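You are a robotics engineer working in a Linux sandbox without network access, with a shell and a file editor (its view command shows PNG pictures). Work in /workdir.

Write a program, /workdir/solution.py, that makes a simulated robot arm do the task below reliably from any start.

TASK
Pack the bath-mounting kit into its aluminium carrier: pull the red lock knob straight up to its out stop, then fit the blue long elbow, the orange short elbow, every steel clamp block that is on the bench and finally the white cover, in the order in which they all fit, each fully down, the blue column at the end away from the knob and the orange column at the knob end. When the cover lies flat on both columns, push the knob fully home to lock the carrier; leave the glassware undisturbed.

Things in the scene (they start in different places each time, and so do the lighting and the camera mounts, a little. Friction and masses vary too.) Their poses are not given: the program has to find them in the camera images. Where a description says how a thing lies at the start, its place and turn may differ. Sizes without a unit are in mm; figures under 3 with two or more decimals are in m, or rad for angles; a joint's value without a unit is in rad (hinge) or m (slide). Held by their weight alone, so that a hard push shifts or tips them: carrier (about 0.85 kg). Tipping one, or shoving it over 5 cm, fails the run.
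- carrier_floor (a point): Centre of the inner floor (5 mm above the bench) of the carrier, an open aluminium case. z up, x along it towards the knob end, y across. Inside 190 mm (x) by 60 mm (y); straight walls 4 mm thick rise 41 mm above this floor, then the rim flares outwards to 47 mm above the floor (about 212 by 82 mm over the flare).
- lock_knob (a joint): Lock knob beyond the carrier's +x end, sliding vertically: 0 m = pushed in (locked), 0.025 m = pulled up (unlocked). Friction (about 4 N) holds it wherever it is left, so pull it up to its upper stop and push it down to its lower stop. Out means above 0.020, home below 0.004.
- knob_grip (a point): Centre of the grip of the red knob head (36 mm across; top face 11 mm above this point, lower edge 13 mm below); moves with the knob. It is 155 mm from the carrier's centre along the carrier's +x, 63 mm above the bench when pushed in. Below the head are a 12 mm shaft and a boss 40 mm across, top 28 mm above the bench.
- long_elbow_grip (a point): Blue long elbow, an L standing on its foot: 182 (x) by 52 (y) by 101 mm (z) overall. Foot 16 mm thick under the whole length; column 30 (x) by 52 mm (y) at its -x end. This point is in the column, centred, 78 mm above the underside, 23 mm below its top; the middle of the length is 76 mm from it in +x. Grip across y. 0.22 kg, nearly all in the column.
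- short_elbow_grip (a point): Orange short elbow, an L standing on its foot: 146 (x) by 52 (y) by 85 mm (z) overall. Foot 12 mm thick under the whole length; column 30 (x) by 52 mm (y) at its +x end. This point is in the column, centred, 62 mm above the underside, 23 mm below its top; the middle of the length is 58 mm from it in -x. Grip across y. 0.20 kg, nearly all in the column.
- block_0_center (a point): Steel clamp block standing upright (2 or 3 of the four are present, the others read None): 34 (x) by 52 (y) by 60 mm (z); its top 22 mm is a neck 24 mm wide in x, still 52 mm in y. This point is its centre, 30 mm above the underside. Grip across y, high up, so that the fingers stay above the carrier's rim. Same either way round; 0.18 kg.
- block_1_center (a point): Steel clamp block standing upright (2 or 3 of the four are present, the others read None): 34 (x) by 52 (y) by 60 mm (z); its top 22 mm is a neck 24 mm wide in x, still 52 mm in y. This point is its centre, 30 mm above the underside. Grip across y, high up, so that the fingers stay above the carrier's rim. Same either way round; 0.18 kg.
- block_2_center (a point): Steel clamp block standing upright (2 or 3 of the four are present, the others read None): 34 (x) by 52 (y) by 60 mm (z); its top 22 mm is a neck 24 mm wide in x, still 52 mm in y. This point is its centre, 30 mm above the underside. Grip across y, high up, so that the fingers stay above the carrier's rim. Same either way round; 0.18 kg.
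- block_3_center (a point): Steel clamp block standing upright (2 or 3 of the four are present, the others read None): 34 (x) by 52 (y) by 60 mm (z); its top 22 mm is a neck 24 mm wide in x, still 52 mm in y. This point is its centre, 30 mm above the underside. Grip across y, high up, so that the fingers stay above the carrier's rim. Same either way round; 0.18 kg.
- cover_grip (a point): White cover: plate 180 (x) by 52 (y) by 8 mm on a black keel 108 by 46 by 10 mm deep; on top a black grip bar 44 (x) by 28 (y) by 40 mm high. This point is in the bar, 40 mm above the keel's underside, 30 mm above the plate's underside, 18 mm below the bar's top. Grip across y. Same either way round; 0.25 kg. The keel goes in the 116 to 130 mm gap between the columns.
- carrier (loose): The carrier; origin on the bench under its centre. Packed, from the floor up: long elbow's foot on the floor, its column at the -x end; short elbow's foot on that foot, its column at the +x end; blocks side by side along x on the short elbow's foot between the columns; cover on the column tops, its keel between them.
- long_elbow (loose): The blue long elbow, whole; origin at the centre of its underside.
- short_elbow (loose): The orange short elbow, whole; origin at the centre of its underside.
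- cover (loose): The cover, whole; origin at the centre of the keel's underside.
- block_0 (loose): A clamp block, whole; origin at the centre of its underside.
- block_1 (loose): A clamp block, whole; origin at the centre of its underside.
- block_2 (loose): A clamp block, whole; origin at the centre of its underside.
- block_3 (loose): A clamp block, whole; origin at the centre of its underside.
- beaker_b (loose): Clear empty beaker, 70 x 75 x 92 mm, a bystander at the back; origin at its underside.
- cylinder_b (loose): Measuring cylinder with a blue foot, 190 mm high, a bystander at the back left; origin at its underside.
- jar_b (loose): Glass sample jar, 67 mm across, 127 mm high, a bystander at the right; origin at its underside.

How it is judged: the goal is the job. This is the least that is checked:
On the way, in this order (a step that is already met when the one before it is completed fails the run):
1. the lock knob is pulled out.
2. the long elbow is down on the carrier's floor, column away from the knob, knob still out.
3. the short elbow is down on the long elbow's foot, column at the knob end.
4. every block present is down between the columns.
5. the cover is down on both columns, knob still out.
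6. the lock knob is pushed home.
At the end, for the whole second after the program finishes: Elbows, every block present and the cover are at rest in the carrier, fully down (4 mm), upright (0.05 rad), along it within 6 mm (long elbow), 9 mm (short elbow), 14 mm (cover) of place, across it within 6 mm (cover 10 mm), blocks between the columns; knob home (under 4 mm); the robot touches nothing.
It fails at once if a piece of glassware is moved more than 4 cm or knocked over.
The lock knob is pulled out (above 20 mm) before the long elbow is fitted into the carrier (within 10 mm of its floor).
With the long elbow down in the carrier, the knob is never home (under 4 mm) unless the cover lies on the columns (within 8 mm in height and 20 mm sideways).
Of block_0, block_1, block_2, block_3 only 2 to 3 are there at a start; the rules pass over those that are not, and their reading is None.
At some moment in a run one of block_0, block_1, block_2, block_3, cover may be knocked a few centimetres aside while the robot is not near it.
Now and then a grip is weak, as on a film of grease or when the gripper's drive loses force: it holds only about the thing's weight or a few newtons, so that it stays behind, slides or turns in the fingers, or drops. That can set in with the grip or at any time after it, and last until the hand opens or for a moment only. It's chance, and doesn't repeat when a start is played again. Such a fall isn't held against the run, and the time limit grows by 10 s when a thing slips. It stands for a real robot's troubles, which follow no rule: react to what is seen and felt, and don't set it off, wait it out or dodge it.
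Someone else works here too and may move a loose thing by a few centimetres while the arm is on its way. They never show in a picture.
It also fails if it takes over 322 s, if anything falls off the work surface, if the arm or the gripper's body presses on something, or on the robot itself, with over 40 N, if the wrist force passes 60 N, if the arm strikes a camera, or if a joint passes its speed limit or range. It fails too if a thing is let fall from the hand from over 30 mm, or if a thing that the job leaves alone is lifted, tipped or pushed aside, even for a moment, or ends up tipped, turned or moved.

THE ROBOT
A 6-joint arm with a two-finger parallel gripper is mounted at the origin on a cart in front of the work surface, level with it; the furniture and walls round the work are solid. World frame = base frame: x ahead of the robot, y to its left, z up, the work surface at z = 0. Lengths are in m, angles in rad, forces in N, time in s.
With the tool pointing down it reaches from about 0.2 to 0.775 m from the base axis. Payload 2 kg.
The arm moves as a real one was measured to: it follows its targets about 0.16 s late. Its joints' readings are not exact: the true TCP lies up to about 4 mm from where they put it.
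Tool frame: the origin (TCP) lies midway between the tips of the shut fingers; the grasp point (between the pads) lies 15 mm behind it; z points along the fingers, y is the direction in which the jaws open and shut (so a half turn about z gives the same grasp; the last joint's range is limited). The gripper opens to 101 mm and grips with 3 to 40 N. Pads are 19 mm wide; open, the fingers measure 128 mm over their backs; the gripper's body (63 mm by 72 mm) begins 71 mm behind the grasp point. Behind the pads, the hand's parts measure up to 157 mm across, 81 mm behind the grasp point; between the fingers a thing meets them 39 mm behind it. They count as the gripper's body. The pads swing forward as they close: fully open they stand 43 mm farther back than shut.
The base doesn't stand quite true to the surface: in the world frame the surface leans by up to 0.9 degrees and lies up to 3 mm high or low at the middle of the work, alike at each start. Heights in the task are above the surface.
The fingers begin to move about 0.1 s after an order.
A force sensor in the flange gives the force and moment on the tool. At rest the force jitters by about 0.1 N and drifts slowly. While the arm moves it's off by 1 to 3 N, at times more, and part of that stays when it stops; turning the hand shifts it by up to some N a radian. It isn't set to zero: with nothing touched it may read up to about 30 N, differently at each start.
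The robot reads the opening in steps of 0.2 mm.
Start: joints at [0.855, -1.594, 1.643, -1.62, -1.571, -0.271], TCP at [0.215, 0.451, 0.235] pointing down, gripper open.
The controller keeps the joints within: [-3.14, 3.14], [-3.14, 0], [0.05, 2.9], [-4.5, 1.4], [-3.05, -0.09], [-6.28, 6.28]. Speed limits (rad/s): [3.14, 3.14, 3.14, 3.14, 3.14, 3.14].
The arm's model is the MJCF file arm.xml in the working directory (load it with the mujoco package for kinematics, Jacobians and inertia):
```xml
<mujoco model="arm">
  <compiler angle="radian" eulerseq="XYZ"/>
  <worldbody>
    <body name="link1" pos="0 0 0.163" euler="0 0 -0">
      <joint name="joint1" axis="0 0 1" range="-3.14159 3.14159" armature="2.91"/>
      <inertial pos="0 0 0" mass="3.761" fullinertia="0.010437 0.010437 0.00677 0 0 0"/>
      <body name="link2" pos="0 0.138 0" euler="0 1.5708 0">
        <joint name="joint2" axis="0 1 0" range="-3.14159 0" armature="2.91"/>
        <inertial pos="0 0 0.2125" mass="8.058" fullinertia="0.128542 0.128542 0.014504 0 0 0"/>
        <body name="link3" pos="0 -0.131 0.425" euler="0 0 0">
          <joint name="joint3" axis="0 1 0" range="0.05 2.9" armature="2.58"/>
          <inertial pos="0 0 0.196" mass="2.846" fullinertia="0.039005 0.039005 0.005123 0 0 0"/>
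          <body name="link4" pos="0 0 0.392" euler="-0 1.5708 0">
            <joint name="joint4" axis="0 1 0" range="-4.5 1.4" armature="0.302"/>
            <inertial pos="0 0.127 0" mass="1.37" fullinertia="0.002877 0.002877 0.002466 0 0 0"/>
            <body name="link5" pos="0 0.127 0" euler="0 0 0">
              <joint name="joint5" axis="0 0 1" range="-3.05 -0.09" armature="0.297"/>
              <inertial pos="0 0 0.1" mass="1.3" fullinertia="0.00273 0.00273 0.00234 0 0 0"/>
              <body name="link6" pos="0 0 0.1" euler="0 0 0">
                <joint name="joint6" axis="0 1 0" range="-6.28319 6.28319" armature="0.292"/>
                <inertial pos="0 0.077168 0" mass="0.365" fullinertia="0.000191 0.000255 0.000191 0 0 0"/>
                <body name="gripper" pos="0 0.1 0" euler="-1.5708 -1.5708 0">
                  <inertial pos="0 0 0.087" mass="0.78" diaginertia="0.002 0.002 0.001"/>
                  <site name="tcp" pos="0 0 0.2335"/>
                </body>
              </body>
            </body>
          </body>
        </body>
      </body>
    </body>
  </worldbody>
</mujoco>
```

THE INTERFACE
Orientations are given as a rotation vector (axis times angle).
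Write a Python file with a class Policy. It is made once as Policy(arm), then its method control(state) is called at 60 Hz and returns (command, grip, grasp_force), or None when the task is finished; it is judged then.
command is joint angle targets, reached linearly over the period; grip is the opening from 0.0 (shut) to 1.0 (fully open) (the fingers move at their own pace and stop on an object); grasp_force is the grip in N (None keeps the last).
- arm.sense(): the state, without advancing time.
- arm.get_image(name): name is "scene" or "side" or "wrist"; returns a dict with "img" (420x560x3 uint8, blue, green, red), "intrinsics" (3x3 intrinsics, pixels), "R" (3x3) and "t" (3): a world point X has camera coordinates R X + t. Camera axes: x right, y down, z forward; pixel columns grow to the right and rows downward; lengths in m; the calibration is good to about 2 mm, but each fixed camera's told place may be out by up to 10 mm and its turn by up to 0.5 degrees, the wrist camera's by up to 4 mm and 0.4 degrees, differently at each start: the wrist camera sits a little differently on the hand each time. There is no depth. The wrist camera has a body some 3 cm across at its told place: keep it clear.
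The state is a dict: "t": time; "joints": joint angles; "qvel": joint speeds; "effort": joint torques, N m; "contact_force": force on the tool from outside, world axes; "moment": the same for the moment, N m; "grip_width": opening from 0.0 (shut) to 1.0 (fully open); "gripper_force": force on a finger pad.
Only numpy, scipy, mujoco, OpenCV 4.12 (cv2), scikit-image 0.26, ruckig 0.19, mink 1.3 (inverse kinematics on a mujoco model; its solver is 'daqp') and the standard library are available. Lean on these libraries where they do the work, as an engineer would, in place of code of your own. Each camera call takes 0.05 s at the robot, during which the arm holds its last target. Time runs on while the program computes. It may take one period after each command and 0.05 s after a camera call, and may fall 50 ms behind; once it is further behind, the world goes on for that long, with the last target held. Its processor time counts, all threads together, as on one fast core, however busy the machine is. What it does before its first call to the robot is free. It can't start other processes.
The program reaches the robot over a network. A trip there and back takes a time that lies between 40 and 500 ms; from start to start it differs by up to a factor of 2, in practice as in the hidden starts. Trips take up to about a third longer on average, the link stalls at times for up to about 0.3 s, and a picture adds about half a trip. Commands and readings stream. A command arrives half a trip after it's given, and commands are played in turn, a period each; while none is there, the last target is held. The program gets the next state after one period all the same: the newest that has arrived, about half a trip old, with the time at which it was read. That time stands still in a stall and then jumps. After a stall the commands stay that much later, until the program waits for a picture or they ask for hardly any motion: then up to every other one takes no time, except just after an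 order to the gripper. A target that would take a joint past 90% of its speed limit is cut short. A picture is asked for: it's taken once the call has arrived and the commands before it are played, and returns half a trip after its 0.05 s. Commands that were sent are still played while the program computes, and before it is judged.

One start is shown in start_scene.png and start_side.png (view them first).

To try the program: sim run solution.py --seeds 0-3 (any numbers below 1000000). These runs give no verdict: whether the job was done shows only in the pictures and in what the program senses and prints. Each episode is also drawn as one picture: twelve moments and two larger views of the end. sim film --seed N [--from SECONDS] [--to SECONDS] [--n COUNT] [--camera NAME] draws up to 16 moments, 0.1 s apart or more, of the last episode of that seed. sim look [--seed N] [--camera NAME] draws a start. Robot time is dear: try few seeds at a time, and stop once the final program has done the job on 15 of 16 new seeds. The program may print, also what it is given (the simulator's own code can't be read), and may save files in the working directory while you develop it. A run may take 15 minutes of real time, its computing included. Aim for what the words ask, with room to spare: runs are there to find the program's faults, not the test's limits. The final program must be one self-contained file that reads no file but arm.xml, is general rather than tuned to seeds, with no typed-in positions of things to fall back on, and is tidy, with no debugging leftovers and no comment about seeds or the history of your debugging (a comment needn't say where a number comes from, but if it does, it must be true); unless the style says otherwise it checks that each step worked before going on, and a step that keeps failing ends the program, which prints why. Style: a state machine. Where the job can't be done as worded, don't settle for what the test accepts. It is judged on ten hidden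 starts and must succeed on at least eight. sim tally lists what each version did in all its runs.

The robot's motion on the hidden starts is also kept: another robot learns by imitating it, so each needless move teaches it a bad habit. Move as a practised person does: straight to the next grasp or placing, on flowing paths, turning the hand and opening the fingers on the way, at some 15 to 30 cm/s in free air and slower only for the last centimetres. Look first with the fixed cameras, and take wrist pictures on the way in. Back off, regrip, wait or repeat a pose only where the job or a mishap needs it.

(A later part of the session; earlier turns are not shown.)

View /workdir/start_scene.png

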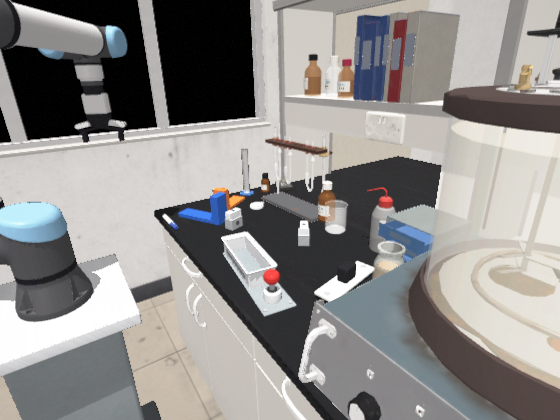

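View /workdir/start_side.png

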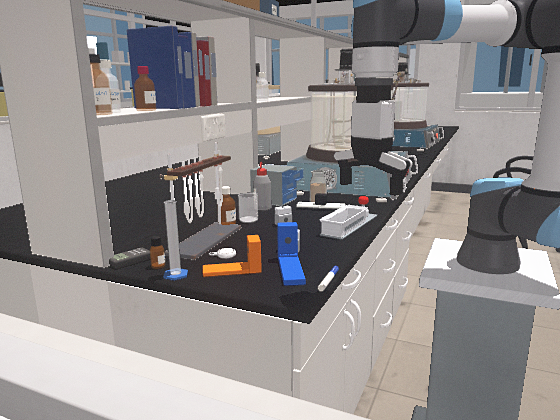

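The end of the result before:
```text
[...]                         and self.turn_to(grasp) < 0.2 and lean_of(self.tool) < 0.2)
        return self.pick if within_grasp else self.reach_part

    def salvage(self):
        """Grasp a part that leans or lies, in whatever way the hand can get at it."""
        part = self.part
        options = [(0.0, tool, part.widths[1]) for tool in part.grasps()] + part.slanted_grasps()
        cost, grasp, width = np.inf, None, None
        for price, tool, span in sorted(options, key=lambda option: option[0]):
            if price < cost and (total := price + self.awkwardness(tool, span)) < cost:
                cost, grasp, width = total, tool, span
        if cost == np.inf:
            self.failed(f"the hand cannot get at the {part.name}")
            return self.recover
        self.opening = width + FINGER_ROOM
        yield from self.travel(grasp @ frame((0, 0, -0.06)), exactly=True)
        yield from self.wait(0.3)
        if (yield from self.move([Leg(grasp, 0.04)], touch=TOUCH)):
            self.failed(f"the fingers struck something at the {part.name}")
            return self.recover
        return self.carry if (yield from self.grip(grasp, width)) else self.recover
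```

```bash
cd /workdir && sed -n 340,712p dev/policy.py
```

```bash
cd /workdir && cat dev/motion.py; sed -n 1,330p dev/vision.py
```

```bash
cd /workdir && sed -n 330,620p dev/vision.py; cat dev/debug.py dev/end.py dev/ed.py dev/pk.py
```

```text
            others = self.things(but=block)

            def settle(shift):
                pose = frame(self.carrier[:3, 0] * shift) @ block.pose
                return fit_outline([self.view], BLOCK, pose, pose,
                                   [0.004, 0.002, 0.001, 0.005, 0.005, 0.05], others, (5, 3, 2))

            fit = settle(0)
            if fit.quality < 0.8:
                fit = best_of(f for f in map(settle, np.arange(-12, 49, 6) * MM) if f.seen > 0.2
                              and all(distance(f.pose, pose) > 0.025
                                      for shape, pose in others if shape is BLOCK))
            if fit.quality > 0.7 and fit.seen > 0.2:
                block.pose = fit.pose

    # ---- what is known of the part in the hand

    def measure_hold(self):
        """Fit the held part, which can slide on the pads and turn about their normal.
        Returns whether it was found."""
        part, view = self.part, self.view
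        pivot = view.tool @ pads(self.width)

        def settle(slide, turn):
            pose = pivot @ frame(pitch=turn) @ frame(UP * slide) @ inv(pads(self.width)) @ self.hold
            return fit_outline([view], part.shape, pose, pivot,
                               [0.002, 0.0005, 0.003, 0.005, 0.05, 0.008], self.things(but=part))

        fit = settle(0, 0)
        if fit.quality < (0.7 if distance(fit.pose, view.tool @ self.hold) < 2 * MM else 0.9):
            slipped = best_of(settle(slide, turn) for slide in np.arange(-8, 33, 8) * MM
                              for turn in np.linspace(-0.6, 0.6, 9))
            if slipped.quality > fit.quality + 0.1:
                fit = slipped
        if fit.quality > 0.6:
            self.hold = inv(view.tool) @ fit.pose
        part.pose = view.tool @ self.hold
        return fit.quality > 0.6

    def held_for_packing(self):
        """Whether the part sits in the fingers about as a regular grasp has it."""
        x, _, z = apply(inv(pads(self.width)) @ self.hold, self.part.grip)
        fingers_fit = self.part.shape is not BLOCK or abs(self.hold[1, 1]) > 0.9
        return (fingers_fit and lean_of(self.hold) < 0.06
                and abs(x) < 8 * MM and -5 * MM < z < 18 * MM)

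    def dropped(self):
        return self.gap() < self.width - 4 * MM

    def grip_weak(self):
        return self.sensed["gripper_force"] < 0.6 * self.squeeze

    def grip_watch(self):
        """A test that fires when the grip gets worse than it is now."""
        return self.dropped if self.grip_weak() else lambda: self.dropped() or self.grip_weak()

    # ---- places in the carrier

    def free_stretches(self, blocks):
        """The stretches (x0, x1) between the columns that `blocks` leave free."""
        back = inv(self.carrier)
        middles = sorted((back @ block.pose)[0, 3] for block in blocks)
        ends = [apply(back @ self.long.pose, (LONG.hi[1, 0], 0, 0.06))[0],
                *(x + side * BLOCK_LENGTH / 2 for x in middles for side in (-1, 1)),
                apply(back @ self.short.pose, (SHORT.lo[1, 0], 0, 0.06))[0]]
        return np.reshape(ends, (-1, 2))

    def block_places(self):
        """Where along the carrier the next block goes in and where it ends up, or None if
        there is no room. They differ if it has to nudge a displaced block back."""
        packed = [block for block in self.blocks if block.packed]
        stretches = self.free_stretches(packed)
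        spacing = (np.ptp(stretches) - MAX_BLOCKS * BLOCK_LENGTH) / (MAX_BLOCKS + 1)
        widest = np.diff(stretches).argmax()
        start, end = stretches[widest]
        if end - start < BLOCK_LENGTH + 3 * MM:
            return None
        entry = min(start + spacing + BLOCK_LENGTH / 2, (start + end) / 2)
        to_come = min(len(self.blocks), MAX_BLOCKS) - len(packed) - 1
        shortfall = entry + BLOCK_LENGTH / 2 + to_come * (BLOCK_LENGTH + spacing) + spacing - end
        if not to_come or shortfall < 4 * MM:
            return entry, entry
        return (entry, entry - shortfall) if widest else None

    def seats(self):
        """The part's packed poses: two if it is the same either way round."""
        part = self.part
        return [self.carrier @ frame(part.seat, turn) for turn in (0, np.pi)[:len(part.flips)]]

    def seated_tools(self, hold):
        """The tool poses that seat the part. The camera has to look over blocks already in."""
        tools = [seat @ inv(hold) for seat in self.seats()]
        if self.part.shape is BLOCK and any(block.packed for block in self.blocks):
            return [min(tools, key=lambda tool: tool[:3, 0] @ self.carrier[:3, 0])]
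        return tools

    def seated_tool(self):
        return min(self.seated_tools(self.hold), key=self.turn_to)

    def landings(self, upright):
        """The ways in which the part may have come to rest in the carrier."""
        part = self.part
        if part.shape is not BLOCK:
            return [self.carrier @ frame(part.seat)]
        quarter = np.pi / 2
        rests = [frame()] if upright else [
            frame(yaw=n * quarter) @ rest for n in range(4)
            for rest in (frame(pitch=quarter), frame(roll=quarter), frame(pitch=np.pi * (n > 1)))]
        rests = [rest @ frame(-BLOCK.centre) for rest in rests]
        return [self.carrier @ frame((x, 0, part.seat[2] - BLOCK.heights(rest).min())) @ rest
                for rest in rests for x in np.arange(-44, 45, 8) * MM]

    def is_seated(self, part):
        pose = inv(self.carrier) @ part.pose
        x, y, z = abs(apply(pose, part.grip) - part.grip - part.seat)
        along = abs(pose[0, 0]) if len(part.flips) > 1 else pose[0, 0]
        if y > 6 * MM or z > 4.5 * MM or tilt_of(pose) > 0.05 or along < 0.97:
            return False
        return part.shape is BLOCK or x < (8 if part is self.cover else 6) * MM

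    def over_knob(self, tip_height):
        """The tool on the knob's axis, with the camera over the carrier."""
        return self.carrier @ frame((KNOB_X, 0, tip_height), np.pi) @ POINTING_DOWN

    def collides(self, points):
        """Whether points of the hand are in the bench or in a known thing other than the part.
        Blocks count only once the wrist camera has confirmed them."""
        doubtful = [block.pose for block in self.blocks if block.home is None]
        return (points[:, 2].min() < self.carrier[2, 3] + 6 * MM
                or (self.cylinder is not None and self.cylinder_gap(points) < 0)
                or any(shape.contains(apply(inv(pose), points), 1.5 * MM)
                       for shape, pose in self.things(but=self.part)
                       if not any(pose is other for other in doubtful)))

    def crowding(self, grasp, width):
        """How little room the fingers have at a grasp: 0 if it is free, 1 if it is blocked."""
        if self.collides(apply(grasp, self.hand_points(width + FINGER_ROOM))):
            return 1.0
        span = width / 2 + 0.032
        under = apply(grasp, np.mgrid[-0.015:0.016:0.002, -span:span:0.002, 0:1].reshape(3, -1).T)
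        under[:, 2] = self.part.pose[2, 3]
        return clutter(self.view, under, self.things())

    def awkwardness(self, tool, width):
        """A cost for having the hand at `tool`; infinite if it can't be there."""
        if not arm_can_take(tool):
            return np.inf
        points = apply(tool, np.vstack([self.hand_points(width + w) for w in (0, FINGER_ROOM)]))
        if self.collides(points):
            return np.inf
        clear = np.array([self.carrier, *(p.home for p in self.parts() if p.home is not None)])
        stray = norm(points[:, None, :2] - clear[:, :2, 3], axis=2).min(1) - 0.08
        among_bystanders = np.max(stray.clip(0) * (0.2 - points[:, 2]).clip(0))
        return lean_of(tool) ** 2 + 0.1 * self.turn_to(tool) + 200 * among_bystanders

    # ---- ways across the bench

    def cylinder_gap(self, points):
        """The room between points and the measuring cylinder. Until that has been seen, it
        may stand anywhere on the left."""
        low = points[points[:, 2] < OVER_CYLINDER - 0.012]
        if self.cylinder is None:
            return np.min(0.15 - low[:, 1], initial=np.inf)
        return np.min(norm((low - self.cylinder)[:, :2], axis=1), initial=np.inf) - CYLINDER_RADIUS

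    def sweep(self, goal, body, pivot=(0, 0, 0), abort=lambda: False):
        """Go up, across and down to `goal` in one sweep, no higher than it takes for `body`
        (points in the tool frame) to clear what stands on the bench."""
        def lifted(tool, height):
            return raised(tool, max(0.0, height - apply(tool, body)[:, 2].min()))

        def gap(tool):
            return self.cylinder_gap(apply(tool, body))

        tops = [shape.heights(pose).max() + 0.015
                for shape, pose in self.things(but=None if self.hold is None else self.part)]
        cruise = max(CRUISE, *tops)
        ends = [gap(raised(tool, h)) for tool in (self.tool, goal) for h in (0, 0.03)]
        wanted = min(CYLINDER_ROOM, min(ends) - 4 * MM)
        for height, lead in ((cruise, 0.43), (OVER_CYLINDER, 0.43), (OVER_CYLINDER, 0.2)):
            height = max(height, cruise)
            legs = [Leg(lifted(self.tool, height)), Leg(lifted(goal, height), lead=lead),
                    Leg(goal, lead=lead)]
            pose_at, duration = self.motion.path(legs, pivot)
            if all(gap(pose_at(t)) >= wanted for t in np.arange(0, duration, 0.08)):
                break
        return (yield from self.move(legs, pivot, abort))

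    def travel(self, goal, exactly=False):
        """Take the empty hand to `goal`; a mere viewpoint is raised if the cylinder is near."""
        if lean_of(self.tool) > 0.2:
            yield from self.move([Leg(self.tool @ frame((0, 0, -0.05)))])
        hand = self.hand_points(self.opening)
        if not exactly and self.cylinder_gap(apply(goal, hand)) < CYLINDER_ROOM:
            goal = at_height(goal, OVER_CYLINDER - pad_retreat(self.opening))
        yield from self.sweep(goal, hand)

    def convey(self, goal, abort):
        """Take the held part to the tool pose `goal`, turning it about its middle."""
        shape = self.part.shape
        body = np.vstack([self.hand_points(self.width), apply(self.hold, shape.points[::2])])
        outcome = yield from self.sweep(goal, body, apply(self.hold, shape.centre), abort)
        self.part.pose = self.actual_tool() @ self.hold
        return outcome

    # ---- states: the knob

    def survey(self):
        """Find the carrier with the fixed cameras."""
        self.look_around()
        if self.mount is None:
            self.calibrate_wrist_camera()
        fits = []
        for view in self.fixed_views:
            if best_of(fits).quality < 0.8:
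                fits.append(find_carrier(view, KNOB_Z + self.knob_lift,
                                         np.arange(0, 2 * np.pi, 0.12)))
        yield
        if best_of(fits).support < 0.45:
            self.failed("the carrier is not to be seen")
            return self.survey
        self.carrier = best_of(fits).pose
        return self.reach_knob

    def view_carrier(self):
        """Take a wrist picture of the whole carrier, with the knob between the open fingers."""
        self.opening = STROKE
        yield from self.travel(self.over_knob(0.19) @ frame((0.13, 0, 0)))
        self.view = self.look()

    def reach_knob(self):
        yield from self.view_carrier()
        if not self.refind_carrier():
            self.failed("the carrier is not where it was seen")
            return self.survey
        self.calibrate_fixed_cameras()
        return self.pull_knob

    def slide_knob(self, goal, beyond, squeeze, touch=None, meanwhile=lambda: None):
        """Grip the knob, slide it to `goal` and on by `beyond`, let go and measure how far it
        came. Returns whether the fingers found it."""
        def grasp(lift):
            return self.over_knob(KNOB_GRIP + lift) @ inv(pads(KNOB_WIDTH))

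        self.opening = KNOB_WIDTH + FINGER_ROOM
        start = grasp(self.knob_lift)
        yield from self.move([Leg(at_height(start, self.tool[2, 3])), Leg(start, 0.2, lead=0.65)])
        if not (yield from self.close_on(KNOB_WIDTH, squeeze, meanwhile)):
            yield from self.let_go(KNOB_WIDTH)
            return False
        before = self.measure_knob(self.look())
        yield from self.move([Leg(grasp(goal - beyond / 2), 0.06),
                              Leg(grasp(goal + beyond), 0.012, lead=0.2)], touch=touch)
        yield from self.wait(0.1)
        yield from self.let_go(KNOB_WIDTH)
        travel = np.nan_to_num(self.measure_knob(self.look()) - before)
        self.knob_lift = np.clip(self.knob_lift + travel, 0, KNOB_TRAVEL)
        return True

    def pull_knob(self):
        def study_pictures():
            self.search_wrist_view()
            for elbow in (self.long, self.short):
                if elbow.pose is None:
                    self.search_fixed_views(elbow.shape)
            for view in self.fixed_views:
                self.locate_cylinder(view)

        gripped = yield from self.slide_knob(KNOB_TRAVEL, 2 * MM, FIRM, meanwhile=study_pictures)
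        if self.knob_lift < KNOB_TRAVEL - 2 * MM:
            self.failed("the knob did not come out")
            return self.pull_knob if gripped else self.reach_knob
        self.knob_lift = KNOB_TRAVEL
        return self.choose

    def return_to_knob(self):
        self.opening = KNOB_WIDTH + FINGER_ROOM
        yield from self.travel(self.over_knob(0.16) @ frame((0.02, 0, 0)))
        self.view = self.look()
        if not self.track_carrier():
            self.failed("the carrier has moved")
            yield from self.view_carrier()
            if not self.refind_carrier():
                return self.return_to_knob
        return self.push_knob

    def push_knob(self):
        gripped = yield from self.slide_knob(0.0, -4 * MM, GENTLE, touch=12.0)
        if self.knob_lift > 3 * MM:
            self.failed("the knob did not go home")
            return self.push_knob if gripped else self.return_to_knob
        yield from self.move([Leg(raised(self.tool, 0.06))])
        print("The kit is packed and locked.")
        return None

    # ---- states: one part

    def next_part(self):
        """The part to pack next, or None if it hasn't been found."""
        packed = sum(block.packed for block in self.blocks)
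        loose = [block for block in self.blocks if not block.packed]
        if not self.short.packed or not self.long.packed:
            part = self.short if self.long.packed else self.long
        elif loose and packed < MAX_BLOCKS:
            part = min(loose, key=lambda block: distance(block.pose, self.carrier))
        elif packed < self.blocks_due:
            return None
        else:
            part = self.cover
        return None if part.pose is None else part

    def choose(self):
        """Decide which part is next, asking the fixed cameras for what isn't known yet."""
        if self.cover.packed:
            return self.return_to_knob
        if self.short.packed and all(block.packed for block in self.blocks):
            more_blocks = len(self.blocks) < MAX_BLOCKS
            if more_blocks or self.cover.pose is None:
                self.look_around()
            if more_blocks:
                self.search_fixed_views(BLOCK)
            if self.next_part() is None:
                self.search_fixed_views(COVER)
        elif self.next_part() is None:
            self.look_around()
            self.search_fixed_views(SHORT if self.long.packed else LONG)
        yield
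        self.part = self.next_part()
        return self.reach_part if self.part else self.look_out

    def reach_part(self):
        """Bring the hand over the part and measure its pose with the wrist camera."""
        def cost(tool):
            outward = distance(tool @ self.mount, self.carrier) - distance(tool, self.carrier)
            onward = min(abs(wrap(yaw_of(seated) - yaw_of(tool)))
                         for seated in self.seated_tools(inv(tool) @ part.pose))
            cramped = max(0.0, outward - 0.04) + max(
                0.0, CYLINDER_ROOM - self.cylinder_gap(apply(tool, self.hand_points(self.opening))))
            return self.turn_to(tool) + 1.2 * onward + 200 * cramped

        part = self.part
        self.opening = max(self.opening, part.widths[1] + FINGER_ROOM)
        grasp = min(part.grasps(), key=cost)
        over = at_height(grasp, max(0.135, grasp[2, 3] + 0.09))
        if part.home is None:
            over[1, 3] = np.clip(over[1, 3], -BLIND_REACH, BLIND_REACH)
        yield from self.travel(over)
        self.view = self.look()
        self.locate_cylinder(self.view)
        others = [(shape, pose) for shape, pose in self.things(but=part)
                  if shape.tint != "pale" or self.on_carrier(pose)]
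        fit = find_near(self.view, part.shape, part.pose, others)
        if fit.quality < 0.7 or fit.seen < 0.3:
            self.failed(f"the {part.name} is not where it was seen")
            return self.recover
        part.pose = fit.pose
        if not self.on_carrier(fit.pose):
            part.home = fit.pose
        if fit.seen < 0.6 and distance(part.grasps()[0], self.tool) > 0.02:
            self.failed(f"the {part.name} is partly out of sight")
            return self.reach_part
        return self.pick

    def grip(self, grasp, width):
        """Close the fingers on the part at `grasp`; returns whether they have it."""
        def study_pictures():
            if self.part is self.long and self.cover.pose is None:
                self.search_fixed_views(COVER)
            else:
                self.search_wrist_view()

        if not (yield from self.close_on(width, meanwhile=study_pictures)):
            self.failed(f"the fingers missed the {self.part.name}")
```

```text


# ------------------------------------------------------------------ motion

POINTING_DOWN = frame(roll=np.pi)
FREE_SPEED, ACCELERATION, JERK = 0.28, 1.0, 6.0
TURN_ARM = 0.14    # a turn of one radian takes as long as a move of this length


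@dataclass
class Leg:
    """A straight stretch of a path. It sets in `lead` seconds before the one before ends."""
    goal: np.ndarray
    speed: float = FREE_SPEED
    lead: float = 0.5


class Motion:
    """Kinematics, and the tool pose and joint targets that were last commanded."""

    def __init__(self, joints):
        model = mujoco.MjModel.from_xml_path("arm.xml")
        self.target, self.probe = mink.Configuration(model), mink.Configuration(model)
        self.task = mink.FrameTask("tcp", "site", 1.0, 1.0)
        self.target.update(np.array(joints))
        self.tool = self.forward(joints)

    def forward(self, joints):
        self.probe.update(np.array(joints))
        return self.probe.get_transform_frame_to_world("tcp", "site").as_matrix()

    def command(self, tool):
        self.task.set_target(mink.SE3.from_matrix(tool))
        before = self.target.q
        for _ in range(2):
            step = mink.solve_ik(self.target, [self.task], 1.0, "daqp", 1e-6, limits=[])
            self.target.integrate_inplace(step, 1.0)
        self.target.update(before + np.clip(self.target.q - before, -2.7 * DT, 2.7 * DT))
        self.tool = tool

    def turn_to(self, goal):
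        """The turn about the vertical to `goal`: the short way if the last joint allows."""
        turn = wrap(yaw_of(goal) - yaw_of(self.tool))
        swing = np.arctan2(goal[1, 3], goal[0, 3]) - np.arctan2(self.tool[1, 3], self.tool[0, 3])
        last = self.target.q[5] + swing - turn
        return turn + 2 * np.pi * np.sign(last) * (abs(last) > (5.7 if abs(turn) > 0.5 else 6.2))

    def path(self, legs, pivot=(0, 0, 0)):
        """Overlap legs into one flowing path, turning about `pivot` (tool frame).

        Returns the tool pose as a function of time, and the duration.
        """
        offset = frame(pivot) @ POINTING_DOWN

        def coordinates(tool):
            pose = tool @ offset
            return np.r_[pose[:3, 3], Rotation.from_matrix(pose[:3, :3]).as_euler("ZYX")]

        first = here = coordinates(self.tool)
        pieces, begin, end = [], 0.0, 0.0
        for leg in legs:
            there = coordinates(leg.goal)
            there[3] = first[3] + self.turn_to(leg.goal)
            swing = np.arctan2(there[1], there[0]) - np.arctan2(here[1], here[0])
            turn = max(norm((there - here)[3:]), abs(there[3] - here[3] - swing))
            length = max(norm((there - here)[:3]), TURN_ARM * turn)
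            if length < 1e-5:
                continue
            limits, profile = ruckig.InputParameter(1), ruckig.Trajectory(1)
            limits.target_position, limits.max_velocity = [length], [leg.speed]
            limits.current_position = [0.0]
            limits.max_acceleration, limits.max_jerk = [ACCELERATION], [JERK]
            ruckig.Ruckig(1).calculate(limits, profile)
            begin = max(begin, end - min(leg.lead, profile.duration))
            end = max(end, begin + profile.duration)
            pieces.append((begin, profile, (there - here) / length))
            here = there

        def pose_at(time):
            now = first.copy()
            for begin, profile, way in pieces:
                now += way * profile.at_time(np.clip(time - begin, 0, profile.duration))[0][0]
            return frame(now[:3], *now[3:]) @ inv(offset)

        return pose_at, end
"""Pack the bath-mounting kit into its carrier and lock it.

Things are found by fitting box models to the camera pictures: roughly with the two fixed
cameras, then exactly with the wrist camera on the way in. A state machine does the work:

    survey > reach_knob > pull_knob > choose > ... > choose > return_to_knob > push_knob
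    for each part:  choose > reach_part > pick > carry > align > insert > release

Mishaps lead through look_out, check_hold, inspect, set_down, recover and salvage.
"""
import itertools
from dataclasses import dataclass

import cv2
import mink
import mujoco
import numpy as np
import ruckig
from numpy.linalg import inv, norm
from scipy.linalg import eigvalsh
from scipy.spatial.transform import Rotation

cv2.setNumThreads(1)
MM = 1e-3
DT = 1 / 60
UP = np.array([0.0, 0.0, 1.0])


# ---------------------------------------------------------------- geometry

def frame(origin=(0, 0, 0), yaw=0.0, pitch=0.0, roll=0.0):
    pose = np.eye(4)
    if yaw or pitch or roll:
        pose[:3, :3] = Rotation.from_euler("ZYX", [yaw, pitch, roll]).as_matrix()
    pose[:3, 3] = origin
    return pose


def apply(pose, points):
    return np.asarray(points) @ pose[:3, :3].T + pose[:3, 3]


def raised(pose, height):
    return frame(UP * height) @ pose


def at_height(pose, height):
    return raised(pose, height - pose[2, 3])


def yaw_of(pose):
    return np.arctan2(pose[1, 0], pose[0, 0])


def tilt_of(pose):
    return np.arccos(np.clip(pose[2, 2], -1, 1))


def distance(a, b):
    return norm(a[:2, 3] - b[:2, 3])


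def wrap(angle):
    return (angle + np.pi) % (2 * np.pi) - np.pi


def unit(v):
    return v / (norm(v, axis=-1, keepdims=True) + 1e-12)


# ------------------------------------------------------------------ models

EDGE_INSET = 0.28 * MM    # outlines show this far inside the nominal size


class Shape:
    """A body made of boxes (x0, x1, y0, y1, z0, z1, edge radius), in mm.

    `boxes` have the colour `tint`, `black` boxes are black, and `dots` (centre, normal,
    radius) are dark discs on the faces. The body looks the same after a turn of `period`.
    """

    def __init__(self, tint, boxes, black=(), dots=(), period=2 * np.pi, step=4 * MM):
        rows = np.array([*boxes, *black], float) * MM
        self.tint, self.period = tint, period
        self.lo, self.hi, self.rounding = rows[:, 0:6:2], rows[:, 1:6:2], rows[:, 6:]
        self.tinted = np.arange(len(rows)) < len(boxes)
        self.corners = np.array([list(itertools.product(*zip(lo, hi)))
                                 for lo, hi in zip(self.lo, self.hi)])
        self.centre = (self.lo.min(0) + self.hi.max(0)) / 2
        self.size = norm(self.corners - self.centre, axis=2).max()
        samples, axes = [], np.eye(3)
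        for lo, hi, radius, tinted in zip(self.lo, self.hi, rows[:, 6], self.tinted):
            for a, sb, sc in itertools.product(range(3), (-1, 1), (-1, 1)):
                nb, nc = sb * axes[(a + 1) % 3], sc * axes[(a + 2) % 3]
                middle = (lo + hi) / 2 + (nb + nc) * ((hi - lo) / 2 - radius)
                length = hi[a] - lo[a] - 2 * radius - 2 * MM
                count = int(length / step)
                samples += [[*middle + axes[a] * length * ((i + 0.5) / count - 0.5),
                             *axes[a], *nb, *nc, radius, tinted] for i in range(count)]
        samples = np.array(samples)
        self.points, self.along, self.face_a, self.face_b = np.split(samples[:, :12], 4, 1)
        self.radius, self.edge_tinted = samples[:, 12:13], samples[:, 13] > 0
        angles = np.linspace(0, 2 * np.pi, 12, endpoint=False)[:, None]
        self.dots = [(np.array(centre) * MM, normal, radius * MM,
                      np.cos(angles) * np.roll(normal, 1) + np.sin(angles) * np.roll(normal, 2))
                     for centre, normal, radius in dots]

    def heights(self, pose):
        return apply(pose, self.corners)[..., 2]

    def contains(self, points, margin):
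        p = points[:, None]
        return ((p > self.lo - margin) & (p < self.hi + margin)).all(2).any()

    def hits(self, eye, points, margin=0.0):
        """Where each ray eye -> point enters each box (1 = at the point, inf = never)."""
        slope = 1 / ((points - eye).T[:, None] + 1e-12)
        a = (self.lo - margin - eye).T[..., None] * slope
        b = (self.hi + margin - eye).T[..., None] * slope
        enter, leave = np.minimum(a, b).max(0), np.maximum(a, b).min(0)
        return np.where((enter < leave) & (leave > 0), enter, np.inf)

    def outline(self, eye, pixel):
        """Outline points seen from `eye`, their outward normals, and +1 where the tint lies
        inside the outline, -1 where it lies outside."""
        ray = unit(self.points - eye)
        rim = (ray * self.face_a).sum(1) * (ray * self.face_b).sum(1) < 0
        out = unit(np.cross(self.along[rim], ray[rim]))
        out *= np.sign((out * (self.face_a + self.face_b)[rim]).sum(1, keepdims=True))
        points, tinted = self.points[rim] + out * self.radius[rim], self.edge_tinted[rim]
        near, far = (self.hits(eye, points + out * pixel * k, -0.3 * self.rounding)
                     for k in (0.3, 2.5))
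        either = np.minimum(near, far)
        keep = np.where(tinted, np.isinf(either[self.tinted]).all(0),
                        np.isfinite(far[self.tinted]).any(0)) & (either.min(0) > 1)
        pieces = [((points - out * EDGE_INSET)[keep], out[keep], 2.0 * tinted[keep] - 1)]
        for centre, normal, radius, spokes in self.dots:
            if unit(eye - centre) @ normal > 0.3:
                out = unit(np.cross(np.cross(normal, spokes), eye - centre))
                pieces.append((centre + radius * spokes, out, -np.ones(len(spokes))))
        return [np.concatenate(piece) for piece in zip(*pieces)]


def box(x0, x1, width, z0, z1, radius=1.0):
    return x0, x1, -width / 2, width / 2, z0, z1, radius


LONG = Shape("blue", [box(-91, 91, 52, 0, 16), box(-91, -61, 52, 14, 101)],
             dots=[((-61, 0, 59.7), (1, 0, 0), 9.2)])
SHORT = Shape("orange", [box(-73, 73, 52, 0, 12), box(43, 73, 52, 10, 85)],
              dots=[((43, 0, 54.5), (-1, 0, 0), 9.2)])
BLOCK = Shape("pale", [box(-17, 17, 52, 0, 38, 1.5), box(-12, 12, 52, 36, 60, 1.5)],
              dots=[((0, 0, 60), (0, 0, 1), 6), ((17.4, 0, 19), (1, 0, 0), 8),
                    ((-17.4, 0, 19), (-1, 0, 0), 8)], period=np.pi, step=2.5 * MM)
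COVER = Shape("pale", [box(-90, 90, 52, 10, 18)],
              black=[box(-22, 22, 28, 16, 58, 5), box(-54, 54, 46, 0, 10)], period=np.pi)
CARRIER = Shape("pale", [
    box(-102.1, 199, 78, 0, 5, 0.5),                                        # base plate
    (-99, 99, 30, 34, 4, 51, 0), (-99, 99, -34, -30, 4, 51, 0),             # walls
    box(-99, -95, 68, 4, 51, 0), box(95, 99, 68, 4, 51, 0),
    (-102, 102, 32, 40.2, 49.4, 53.4, 1.5), (-102, 102, -40.2, -32, 49.4, 53.4, 1.5),   # rim
    box(-105.4, -97, 74, 49.4, 53.4, 1.5), box(97, 105.4, 74, 49.4, 53.4, 1.5)])
KNOB = Shape("red", [box(137, 173, 36, 5, 100)])    # the room it takes, in or out
KNOB_X, KNOB_GRIP, KNOB_WIDTH, KNOB_TRAVEL = np.array([155, 63, 36, 25]) * MM
KNOB_Z = 65 * MM    # height of the middle of the red head as the cameras see it, pushed in

STROKE = 101 * MM


def pad_retreat(opening):
    """How far the pads stand behind their shut place, taking them to swing on 55 mm links."""
    return 55 * MM * (0.998 - np.sqrt(1 - (0.058 + opening / (110 * MM)) ** 2))


def fingertips(opening):
    w, z = opening / 2 / MM, -pad_retreat(opening) / MM
    return Shape("black", [(-9.5, 9.5, w, w + 12, z - 12, z, 0),
                           (-9.5, 9.5, -w - 12, -w, z - 12, z, 0)], step=0.7 * MM)


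def hand_hulls(opening):
    """Corner sets, in the tool frame, whose convex hulls enclose the hand, fingertips first."""
    w, z = opening / 2 / MM, -pad_retreat(opening) / MM

    def ring(x, y0, y1, height):
        return list(itertools.product((-x, x), (y0, y1), (height,)))

    finger = [ring(10, w, w + 12, z) + ring(10, w, w + 15, z - 30),
              ring(8, w, w + 15, z - 22) + ring(8, w - 6, w + 22, z - 40),
              ring(13, w - 3, w + 22, z - 34) + ring(13, w - 3, w + 24, z - 50)
              + ring(13, 10, 30, -100),
              ring(6, w - 6, w, z - 32) + ring(6, 0, 10, -90)]
    body = ring(18, -30, 30, -92) + ring(32, -36, 36, -165)
    return [np.array(h) * (1, s, 1) * MM for h in finger for s in (-1, 1)] + [np.array(body) * MM]


# ------------------------------------------------------------------ vision

NEAR_PIXEL = 1.6 * MM    # a pixel covers less than this in a close view, more in a fixed camera
HSV_RANGES = {
    "blue": [((98, 120, 60), (120, 255, 255))],
    "orange": [((8, 125, 100), (32, 255, 255))],
    "red": [((0, 120, 70), (6, 255, 255)), ((172, 120, 70), (180, 255, 255))],
    "pale": [((0, 0, 0), (180, 50, 255))],
}


class View:
    """One picture with its calibration, and the part of it that the hand leaves free."""

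    def __init__(self, image, intrinsics, camera, tool, opening):
        self.image, self.K = image, np.array(intrinsics)
        self.tool, self.opening = tool, opening
        self.place(camera)
        hand = [apply(tool, hull) for hull in hand_hulls(opening)]
        self.free = cv2.erode(self.paint(np.ones(image.shape[:2], np.float32), hand, 0),
                              np.ones((5, 5)), borderValue=0)
        self.channels, self.masks = {}, {}

    def place(self, camera):
        self.camera, self.R, self.eye = camera, camera[:3, :3].T, camera[:3, 3]

    def project(self, points):
        p = (points - self.eye) @ (self.K @ self.R).T
        return p[..., :2] / np.maximum(p[..., 2:], 0.01)

    def on_level(self, pixels, height):
        ray = np.insert(np.asarray(pixels, float), 2, 1, axis=-1) @ inv(self.K).T @ self.R
        return self.eye + ray * (height - self.eye[2]) / np.minimum(ray[..., 2:], -1e-3)

    def pixel_size(self, point):
        return max((point - self.eye) @ self.R[2], 0.05) / self.K[0, 0]

    def paint(self, canvas, hulls, value, corner=(0, 0), scale=1.0):
        for hull in hulls:
            p = np.clip((self.project(hull) - corner) * scale, -4000, 4000)
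            cv2.fillConvexPoly(canvas, cv2.convexHull(np.int32(p * 16)), value, shift=4)
        return canvas

    def channel(self, tint):
        """An image that is bright where the colour is `tint`."""
        if not self.channels:
            b, g, r = cv2.split(self.image.astype(np.float32))
            self.channels = {"blue": b - r, "orange": r - b, "black": 255 - g,
                             "pale": np.minimum(np.minimum(b, g), r)}
        return self.channels[tint]

    def mask(self, tint):
        if tint not in self.masks:
            hsv = cv2.cvtColor(self.image, cv2.COLOR_BGR2HSV)
            self.masks[tint] = sum(cv2.inRange(hsv, lo, hi) // 255 for lo, hi in HSV_RANGES[tint])
        return self.masks[tint]

    def evidence(self, tint, others):
        """+1 on the colour, -1 off it, 0 on the hand and, for pale things, on `others`."""
        hulls = [hull for shape, pose in others for hull in apply(pose, shape.corners)]
        known = self.paint(self.free.copy(), hulls if tint == "pale" else (), 0)
        share = np.float32(self.mask(tint))
        if tint == "pale":
            share *= np.clip((self.channel(tint) - self.bench_level()) / 90, 0, 1)
        return (2 * share - 1) * known

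    def bench_level(self):
        """The brightness of the black bench."""
        grid = np.mgrid[0.33:0.78:0.02, -0.5:0.5:0.02, 0:1].reshape(3, -1).T
        pixels = self.project(grid[in_reach(grid)])
        levels = sample(self.channel("pale"), pixels)[sample(self.free, pixels) > 0.9]
        return float(np.percentile(levels, 40)) if len(levels) else 50.0


def camera_pose(picture):
    pose = np.eye(4)
    pose[:3, :3], pose[:3, 3] = picture["R"], picture["t"]
    return inv(pose)


def sample(image, pixels):
    grid = np.float32(pixels).reshape(len(pixels), -1, 2)
    return cv2.remap(image, grid, None, cv2.INTER_LINEAR).reshape(pixels.shape[:-1])


def find_edges(channel, pixels, normals, sign, reach):
    """Offset along each normal to the best step in `channel`, and whether there is one."""
    steps = np.arange(-reach - 1.5, reach + 1.6, 0.5)
    profile = np.maximum(sample(channel, pixels[:, None] + normals[:, None] * steps[:, None]), 0)
    fall = (profile[:, :-4] - profile[:, 4:]) * sign[:, None]
    contrast = fall / (profile[:, :-4] + profile[:, 4:] + 30)
    a, b, c = fall[:, :-2], fall[:, 1:-1], fall[:, 2:]
    steps, contrast = steps[3:-3], contrast[:, 1:-1]
    peak = (b >= a) & (b > c) & (contrast > 0.07)
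    dark_side = np.where(sign[:, None] > 0, profile[:, 5:-1], profile[:, 1:-5])
    merit = peak * np.minimum(contrast, 0.25) / (dark_side + 30) / (1 + (steps / reach) ** 2)
    best = np.arange(len(pixels)), merit.argmax(1)
    shift = 0.25 * (a - c)[best] / np.minimum((a - 2 * b + c)[best], -1e-6)
    return steps[best[1]] + np.clip(shift, -0.5, 0.5), peak[best]


def visible_outline(view, shape, pose, others):
    """The outline where it is neither hidden nor in front of its own colour:
    world points, world normals, signs, and their share of the whole outline."""
    centre = apply(pose, shape.centre)
    points, out, sign = shape.outline(apply(inv(pose), view.eye), view.pixel_size(centre))
    points, out = apply(pose, points), out @ pose[:3, :3].T
    if not len(points):
        return points, out, sign, 0.0
    keep = sample(view.free, view.project(points)) > 0.9
    nearest, alike = np.full(len(points), np.inf), np.zeros(len(points), bool)
    sight = centre - view.eye
    for other, where in others:
        aside = apply(where, other.centre) - view.eye
        if norm(unit(aside) - unit(sight)) > other.size / norm(aside) + shape.size / norm(sight):
            continue
        back = inv(where)
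        depth = other.hits(apply(back, view.eye), apply(back, points), 1.5 * MM).min(0)
        alike = np.where(depth < nearest, other.tint == shape.tint, alike)
        nearest = np.minimum(nearest, depth)
    keep &= (nearest > 0.99) & ~(alike & (sign > 0))
    return points[keep], out[keep], sign[keep], keep.mean()


@dataclass
class Fit:
    pose: np.ndarray
    support: float = 0.0    # share of the visible outline that lies on an image edge
    quality: float = 0.0    # mean of that and the same share in its worst direction
    seen: float = 0.0       # share of the outline that is visible
    votes: float = 0.0      # outline points for the pose less those against; dots count more
```

```text

def fit_outline(views, shape, pose, pivot, sigma, others=(), reaches=(8, 5, 3, 2)):
    """Fit a shape's outline to the image edges, looking for them within `reaches` pixels.

    `pose` is the prior; `sigma` is its spread along and about the axes of the frame `pivot`.
    """
    state, now = np.zeros(6), pose
    local, axes = inv(pivot) @ pose, pivot[:3, :3]
    prior = np.diag(1 / np.square(sigma))
    for reach in reaches:
        rows, seen = [], 0.0
        for view in views:
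            points, out, sign, share = visible_outline(view, shape, now, others)
            if len(points) < 12:
                continue
            line = (out @ view.R.T)[:, :2]
            gain = view.K[0, 0] / ((points - view.eye) @ view.R[2]) / norm(line, axis=1)
            lever = points - apply(pivot, state[:3])
            edges = find_edges(view.channel(shape.tint), view.project(points), unit(line), sign,
                               reach)
            rows.append((np.hstack([out @ axes, np.cross(lever, out) @ axes]) * gain[:, None],
                         unit(line), sign, *edges))
            seen += share / len(views)
        if not rows:
            return Fit(pose)
        jacobian, normals, sign, offset, found = map(np.concatenate, zip(*rows))
        change = np.zeros(6)
        for scale in (reach / 1.5, reach / 2.5, reach / 4):
            weight = 0.5 * found / (1 + ((offset - jacobian @ change) / scale) ** 2) ** 2
            weighted = jacobian.T * weight
            change = np.linalg.solve(weighted @ jacobian + prior,
                                     weighted @ offset - prior @ state)
        state += change
        step = frame(state[:3])
        step[:3, :3] = cv2.Rodrigues(state[3:])[0]
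        now = pivot @ step @ local
    good = found & (abs(offset - jacobian @ change) < 1.1)
    worst = eigvalsh(normals[good].T @ normals[good] + 2 * np.eye(2),
                     normals.T @ normals + 2 * np.eye(2))[0]
    votes = np.where(good, 1.0, -1.5) @ np.where(sign > 0, 1.0, 2.5)
    return Fit(now, good.mean(), (good.mean() + worst) / 2, seen, votes)


def best_of(fits):
    return max(fits, key=lambda fit: fit.quality + 0.2 * fit.seen, default=Fit(np.eye(4)))


def fit_resting(view, shape, pose, others):
    """Refine the pose of a thing that rests on a level surface."""
    centre = apply(pose, shape.centre)
    reaches = (3, 2) if view.pixel_size(centre) > NEAR_PIXEL else (8, 5, 3, 2)
    return fit_outline([view], shape, pose, frame(centre),
                       [0.01, 0.01, 0.004, 0.008, 0.008, 0.2], others, reaches)


def match_silhouette(view, shape, base, radius, evidence, turns):
    """Best place and turn of a shape within `radius` of the pose `base`: (score, pose)."""
    centre = apply(base, shape.centre)
    pixel, middle = view.pixel_size(centre), view.project(centre)
    scale = min(1.0, pixel / (2.5 * MM))
    half = int(1.3 * shape.size / pixel * scale) + 3
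    shifts = np.mgrid[-radius:radius:3 * MM, -radius:radius:3 * MM, 0:1].reshape(3, -1).T
    moves = (view.project(centre + shifts) - middle) * scale
    span = np.minimum(abs(moves).max(0).astype(int) + 2, 150)
    corner = middle * scale - half - span
    patch = cv2.warpAffine(evidence, np.c_[np.eye(2) * scale, -corner], 2 * (half + span) + 1)
    best = 0.0, base
    if patch.max() <= 0:
        return best
    centred = frame(-centre) @ base
    for turn in turns:
        pose = frame(centre, turn) @ centred
        body = np.zeros((2 * half + 1,) * 2, np.float32)
        corners = apply(pose, shape.corners)
        for i in np.argsort(corners[:, :, 2].mean(1)):
            view.paint(body, [corners[i]], float(shape.tinted[i]), middle - half / scale, scale)
        ring = cv2.dilate(body, np.ones((7, 7))) - body
        template = body / (2 * body.sum() + 1) - ring / (2 * ring.sum() + 1)
        scores = sample(cv2.matchTemplate(patch, template, cv2.TM_CCORR), (moves + span)[None])
        if scores.max() > best[0]:
            best = scores.max(), frame(shifts[scores.argmax()]) @ pose
    return best


def all_turns(period):
    return np.arange(0, period, np.pi / 8)


FINE_TURNS = np.linspace(-0.3, 0.3, 7)


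def in_reach(point):
    """Whether a point lies in the working area ahead of the robot."""
    x, y = point[..., 0], point[..., 1]
    return (np.hypot(x, y) < 0.775) & (x > 0.32) & (abs(y) < 0.52)


def distinct(candidates):
    """The best of each cluster of (score, pose), best first."""
    kept = []
    for score, pose in sorted(candidates, key=lambda c: -c[0]):
        if in_reach(pose[:3, 3]) and all(distance(pose, p) > 0.04 for _, p in kept):
            kept.append((score, pose))
    return kept


def sightings(view, shape, others):
    """Search a whole picture for the shape standing on the bench: [(silhouette score, Fit)]."""
    evidence = view.evidence(shape.tint, others)
    cell = 0.06 if shape is BLOCK else 0.1
    spots = view.on_level(np.argwhere(evidence[::2, ::2] > 0)[:, ::-1] * 2, shape.centre[2])
    cells, counts = np.unique(np.round(spots[in_reach(spots)] / cell) @ (1, 1j, 0),
                              return_counts=True)
    bases = [frame((c.real * cell, c.imag * cell, 0)) for c in cells]
    rough = [match_silhouette(view, shape, base, 0.7 * cell, evidence, all_turns(shape.period))
             for base, count in zip(bases, counts)
             if count * (2 * view.pixel_size(base[:3, 3])) ** 2 > (15 * MM) ** 2]
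    fine = [match_silhouette(view, shape, pose, 0.012, evidence, FINE_TURNS)
            for score, pose in distinct(rough)[:6] if score > 0.25]
    return [(score, fit_resting(view, shape, pose, others)) for score, pose in distinct(fine)]


def find_near(view, shape, guess, others):
    """The best fit of an upright thing that may be some centimetres from `guess`, in any turn."""
    evidence = view.evidence(shape.tint, others)
    fit = fit_resting(view, shape, guess, others)
    for radius in (0.05, 0.13):
        for turns in np.split(all_turns(shape.period) - shape.period / 4, 2):
            _, pose = match_silhouette(view, shape, guess, radius, evidence, turns)
            _, pose = match_silhouette(view, shape, pose, 0.02, evidence, 2 * FINE_TURNS)
            _, pose = match_silhouette(view, shape, pose, 0.01, evidence, FINE_TURNS[2:5])
            fit = best_of([fit, fit_resting(view, shape, pose, others)])
        level = frame((*fit.pose[:2, 3], guess[2, 3]), yaw_of(fit.pose))
        fit = best_of([fit_resting(view, shape, level, others), fit])
        if fit.quality > 0.8:
            break
    return fit


def find_fallen(views, shape, spot, others, likely):
    """The best fit of a thing that lies near `spot` in any attitude, perhaps on something.
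    The resting poses in `likely` are preferred."""
    angles = np.radians(np.arange(30, 181 if shape.period < 4 else 360, 30))
    attitudes = [frame(), *(frame(pitch=a) for a in angles), *(frame(roll=a) for a in angles)]
    first, second = views
    near, far = (view.evidence(shape.tint, [o for o in others if o[0] in (BLOCK, COVER)])
                 for view in views)
    clear = first.evidence(shape.tint, others)
    starts = []
    for attitude, (level, evidence) in itertools.product(attitudes, ((0, clear), (0.04, near))):
        pose = attitude @ frame(-shape.centre)
        pose = frame((*spot[:2], level - shape.heights(pose).min())) @ pose
        for radius, turns in ((0.13, all_turns(2 * np.pi)), (0.02, all_turns(2 * np.pi)),
                              (0.01, FINE_TURNS)):
            score, pose = match_silhouette(first, shape, pose, radius, evidence, turns)
        sight = unit(first.eye - apply(pose, shape.centre))
        twin_score, pose = max((match_silhouette(second, shape, frame(sight * step) @ pose, 3 * MM,
                                                 far, [0])
                                for step in np.arange(-level, level + 0.025, 0.01)),
                               key=lambda match: match[0])
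        starts.append((score + twin_score, pose))

    def settle(pose):
        return fit_outline(views, shape, pose, frame(apply(pose, shape.centre)),
                           [0.01] * 3 + [0.2] * 3, others, (10, 8, 6, 4, 3, 2))

    def merit(fit):
        body = apply(fit.pose, shape.points)
        overlaps = any(other.contains(apply(inv(pose), body), -3 * MM) for other, pose in others
                       if other is not KNOB)
        return fit.votes - 100 * overlaps

    fit = max((settle(pose) for _, pose in sorted(starts, key=lambda s: -s[0])[:24]), key=merit)
    middle = frame(shape.centre)
    for angles in ((np.pi, np.pi / 2, -np.pi / 2), (0.25, -0.25), (0.1, -0.1)):
        fit = max([fit, *(settle(fit.pose @ middle @ frame(**{axis: angle}) @ inv(middle))
                          for axis in ("yaw", "pitch", "roll") for angle in angles)], key=merit)
    resting = fit_among(views, shape, likely, others)
    return resting if merit(resting) > 0.8 * merit(fit) else fit


def fit_among(views, shape, poses, others):
    """The best fit close to one of several resting poses."""
    return max((fit_outline(views, shape, pose, frame(apply(pose, shape.centre)),
                            [0.004, 0.004, 0.001, 0.01, 0.01, 0.08], others, (6, 4, 2))
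                for pose in poses), key=lambda fit: fit.votes, default=Fit(np.eye(4)))


def triangulate(views, points):
    """The point nearest to the rays from each view's eye through its point."""
    rays = [unit(point - view.eye) for view, point in zip(views, points)]
    across = [np.eye(3) - np.outer(ray, ray) for ray in rays]
    return np.linalg.solve(sum(across), sum(a @ view.eye for a, view in zip(across, views)))


def find_in_pair(views, shape, others):
    """Places of a shape in the two fixed views, each checked in the other: [(merit, pose)]."""
    found = []
    for view, second in (views, views[::-1]):
        evidence = second.evidence(shape.tint, others)
        for score, fit in sightings(view, shape, others):
            if fit.support < 0.6:
                continue
            pose, merit = fit.pose, np.sqrt(score) * fit.support ** 3
            score, twin = match_silhouette(second, shape, pose, 0.05, evidence, (-0.15, 0, 0.15))
            twin = fit_resting(second, shape, twin, others)
            if score > 0.3 and twin.support > 0.6:
                merit += np.sqrt(score) * twin.support ** 3
                centres = [apply(p, shape.centre) for p in (pose, twin.pose)]
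                shift = triangulate((view, second), centres) - centres[0]
                if norm(shift) < 0.05:
                    pose = frame(shift * (1, 1, 0)) @ pose
            found.append((merit, pose, view))

    def apart(view, *poses):
        a, b = (view.project(apply(pose, shape.centre)) for pose in poses)
        return norm(a - b) > 5

    return distinct([(merit, pose) for merit, pose, view in found
                     if all(apart(view, pose, rival) for m, rival, _ in found if m > merit)])


def knob_spots(view, height):
    """Where the knob may be, going by red patches of its size, if it is at `height`."""
    mask = cv2.morphologyEx(view.mask("red"), cv2.MORPH_OPEN, np.ones((3, 3)))
    _, _, stats, centres = cv2.connectedComponentsWithStats(mask)
    widths = np.sqrt(stats[1:, cv2.CC_STAT_AREA] * 4 / np.pi)
    return [point for point, width in zip(view.on_level(centres[1:], height), widths)
            if in_reach(point) and 18 * MM < width * view.pixel_size(point) < 52 * MM]


def find_carrier(view, knob_height, yaws, others=(), guess=None):
    """Find the carrier by its red knob, trying each of `yaws`, or else near `guess`."""
    evidence = view.evidence("pale", others)

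    def settle(pose):
        return fit_outline([view], CARRIER, pose, frame(apply(pose, (KNOB_X, 0, 0.03))),
                           [0.005, 0.005, 0.006, 0.01, 0.01, 0.1], [(KNOB, pose), *others])

    fits = []
    for knob in knob_spots(view, knob_height):
        poses = [frame(knob * (1, 1, 0), yaw) @ frame((-KNOB_X, 0, 0)) for yaw in yaws]
        scores = [match_silhouette(view, CARRIER, p, 3 * MM, evidence, [0])[0] for p in poses]
        fits += [settle(poses[i]) for i in np.argsort(scores)[-3:]]
    if guess is not None and best_of(fits).quality < 0.8:
        _, pose = match_silhouette(view, CARRIER, guess, 0.05, evidence, FINE_TURNS / 2)
        fits += [settle(guess), settle(pose)]
    fit = best_of(fits)
    level = frame((*fit.pose[:2, 3], 0), yaw_of(fit.pose))
    return best_of([*(settle(level @ frame((x, 0, 0))) for x in (0, -0.009, 0.009)), fit])


def find_cylinder(view, others):
    """Where the measuring cylinder stands, going by its blue foot, or None."""
    hulls = [hull for shape, pose in others if shape is LONG for hull in apply(pose, shape.corners)]
    elbow = view.paint(np.zeros_like(view.mask("blue")), hulls, 1) > 0
    mask = cv2.morphologyEx(view.mask("blue") * (view.free > 0), cv2.MORPH_CLOSE, np.ones((5, 5)))
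    count, labels, stats, _ = cv2.connectedComponentsWithStats(mask)
    for label in set(range(1, count)) - set(labels[elbow]):
        if stats[label, cv2.CC_STAT_AREA] < 40:
            continue
        pixels = np.float32(np.argwhere(labels == label)[:, ::-1])
        middle, sides, _ = cv2.minAreaRect(pixels)
        place = view.on_level(middle, 5 * MM)
        narrow, wide = np.sort(sides) * view.pixel_size(place)
        if in_reach(place * 0.93) and place[1] > 0 and narrow > 18 * MM and 0.052 < wide < 0.085:
            if view.pixel_size(place) < NEAR_PIXEL:
                flat = np.float32(view.on_level(pixels, 5 * MM)[:, :2] / MM)
                place[:2] = np.array(cv2.minEnclosingCircle(flat)[0]) * MM
            return place
    return None


def clutter(view, points, others):
    """The share of bench `points` at which the picture shows the edge of something unknown."""
    light = cv2.GaussianBlur(view.image.max(2), (3, 3), 0)
    kernel = np.ones((5, 5))
    edges = ((cv2.morphologyEx(light, cv2.MORPH_GRADIENT, kernel) > 24)
             & (cv2.dilate(light, kernel) > view.bench_level() + 30))
    hulls = [hull for shape, pose in others for hull in apply(pose, shape.corners)]
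    unknown = cv2.erode(view.paint(view.free.copy(), hulls, 0), np.ones((13, 13)))
    return sample(edges * unknown, view.project(points)).mean()

import pickle as _pk
np.set_printoptions(precision=1,suppress=True,linewidth=160)
_P=Policy;_fo=fit_outline;_L=dict(views=[],log=[],fits=[],states=[])
def _d(T): return f"{T[:3,3]/MM} {np.degrees(Rotation.from_matrix(T[:3,:3]).as_euler('ZYX'))}"
def fit_outline(view,shape,pose,*a,**k):
    f=_fo(view,shape,pose,*a,**k)
    n=[n for n in('LONG','SHORT','BLOCK','COVER','CARRIER') if globals()[n] is shape]
    if n:_L['fits'].append((getattr(view[0],'n',-1),n[0],f.pose,f.quality,f.seen,pose))
    return f
class Policy(_P):
    def look(s,name='wrist'):
        v=super().look(name);v.n=len(_L['views'])
        _L['views'].append(dict(name=name,t=s.sensed['t'],state=s.nm,part=s.part and s.part.name,args=(v.image.astype('u1'),v.K,v.camera,v.tool,v.opening),hold=s.hold,carrier=s.carrier,
          parts=[(p.name,p.pose,p.packed,p is s.part) for p in (s.long,s.short,s.cover,*s.blocks)]));return v
    def measure_hold(s):
        h=s.hold;n=len(_L['fits']);r=super().measure_hold();q=[f[3] for f in _L['fits'][n:]];D=inv(h)@s.hold
        _L.setdefault('q',[]).append(f'h{q[0]:.2f}')
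        if len(q)>1 or norm(D[:3,3])>.003: print(f'  v{s.view.n} hold {s.part.name} {q[0]:.2f} {max(q):.2f}',_d(D))
        return r
    def track_carrier(s):
        r=super().track_carrier();_L.setdefault('q',[]).append(f"c{_L['fits'][-1][3]:.2f}");return r
    def is_seated(s,p):
        r=super().is_seated(p);P=inv(s.carrier)@p.pose;e=(apply(P,p.grip)-p.grip-p.seat)/MM;t=f'[{p.name[:2]} {e[2]:.1f}]'
        if _L['q'][-1]!=t:_L['q'].append(t)
        if not r: print('  not seated',p.name,_d(P))
        return r
    def measure_knob(s,v):
        r=super().measure_knob(v);_L.setdefault('q',[]).append(f'k{r/MM:.1f}');return r
    def dump(s):
        k=int(_L['views'][0]['args'][0].sum())
        if 'k' not in _L: print('KEY',k);_L['k']=k
        _pk.dump(_L,open(f'data/k{k}.pkl','wb'))
    def run(s):
        state=s.survey;c=None
        try:
            while state:
                s.nm=state.__name__;_L['states'].append((s.sensed['t'],s.nm))
                state=yield from state()
                if s.carrier is not c and s.nm not in('survey','reach_knob') and distance(c,s.carrier)>.002: print('  carrier',s.nm,_d(s.carrier))
                c=s.carrier
                if s.nm in('recover','inspect','set_down','salvage','check_hold','look_out','nudge'):
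                    print(f"  {s.sensed['t']:.1f} v{s.view.n}",s.nm,'->',state.__name__,s.part and s.part.pose is not None and _d(s.part.pose));s.dump()
        except GiveUp as r: print('Stopped',r)
        except Exception:
            import traceback;print(traceback.format_exc())
        print(*_L.get('q',[]));s.nm='end';s.look_around();s.look();s.dump()
    def crowding(s,g,w):
        r=super().crowding(g,w)
        if r>.02: print('  crowding',s.part.name,round(r,3))
        if _MODE=='cross' and w==s.part.widths[1] and s.part.name not in s.done: s.done.append(s.part.name);return 1.
        return r
    def block_places(s):
        r=super().block_places()
        if _MODE=='nudge' and not any(b.packed for b in s.blocks): return (r[0]+.022,)*2
        return r
    done=[];t0=None;dropat=None;rng=np.random.default_rng()
    def control(s,st):
        r=super().control(st);_L['log'].append((st,s.motion.tool,s.opening,s.nm))
        if _MODE.startswith('drop') and r:
            if s.nm=='carry' and s.part.name not in s.done:
                s.done.append(s.part.name)
                if s.part.name[:2] in _MODE: s.dropat=st['t']+s.rng.uniform(.5,2.4);print('  DROP',s.part.name,round(s.dropat,1))
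            if s.dropat and s.dropat<st['t']<s.dropat+.3: r=(r[0],(s.width+.003)/STROKE,r[2])
        return r
from show import *
O=[]
for s in sys.argv[1:]:
    V=load(s)['views'];I=[d['args'][0] for d in V]
    if V[-1]['state']!='end': print(s,'no end');continue
    a=cv2.putText(I[-3][135:345,140:430].copy(),s,(5,20),0,.7,(0,0,255),2)
    O.append(np.hstack([a,cv2.absdiff(I[0],I[-3])[135:345,140:430],cv2.absdiff(I[1],I[-2])[130:340,110:400],cv2.resize(I[-1][:300,130:400],(189,210))]))
sheet(O,2)
class Ed:
    def __init__(s,f): s.f='/workdir/dev/'+f+'.py'; s.s=open(s.f).read()
    def rep(s,a,b):
        assert s.s.count(a)==1,(s.s.count(a),a); s.s=s.s.replace(a,b); s.save()
    def cut(s,a,b,new):
        i=s.s.index(a); j=s.s.index(b,i) if b else len(s.s); s.s=s.s[:i]+new+s.s[j:]; s.save()
    def save(s): open(s.f,'w').write(s.s)
from show import *
for s in sys.argv[1:]:
    L=load(s);out=[]
    for nm,g in itertools.groupby(L['log'],key=lambda r:r[3]):
        g=list(g);F=np.array([r[0]['contact_force'] for r in g]);F-=F[0];i=norm(F,axis=1).argmax()
        out.append(f"{nm} {g[0][0]['t']:.1f}"+(f" {F[i].round()}@{g[i][0]['t']:.1f}" if norm(F[i])>11 else ''))
    print(s,'; '.join(out))
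```

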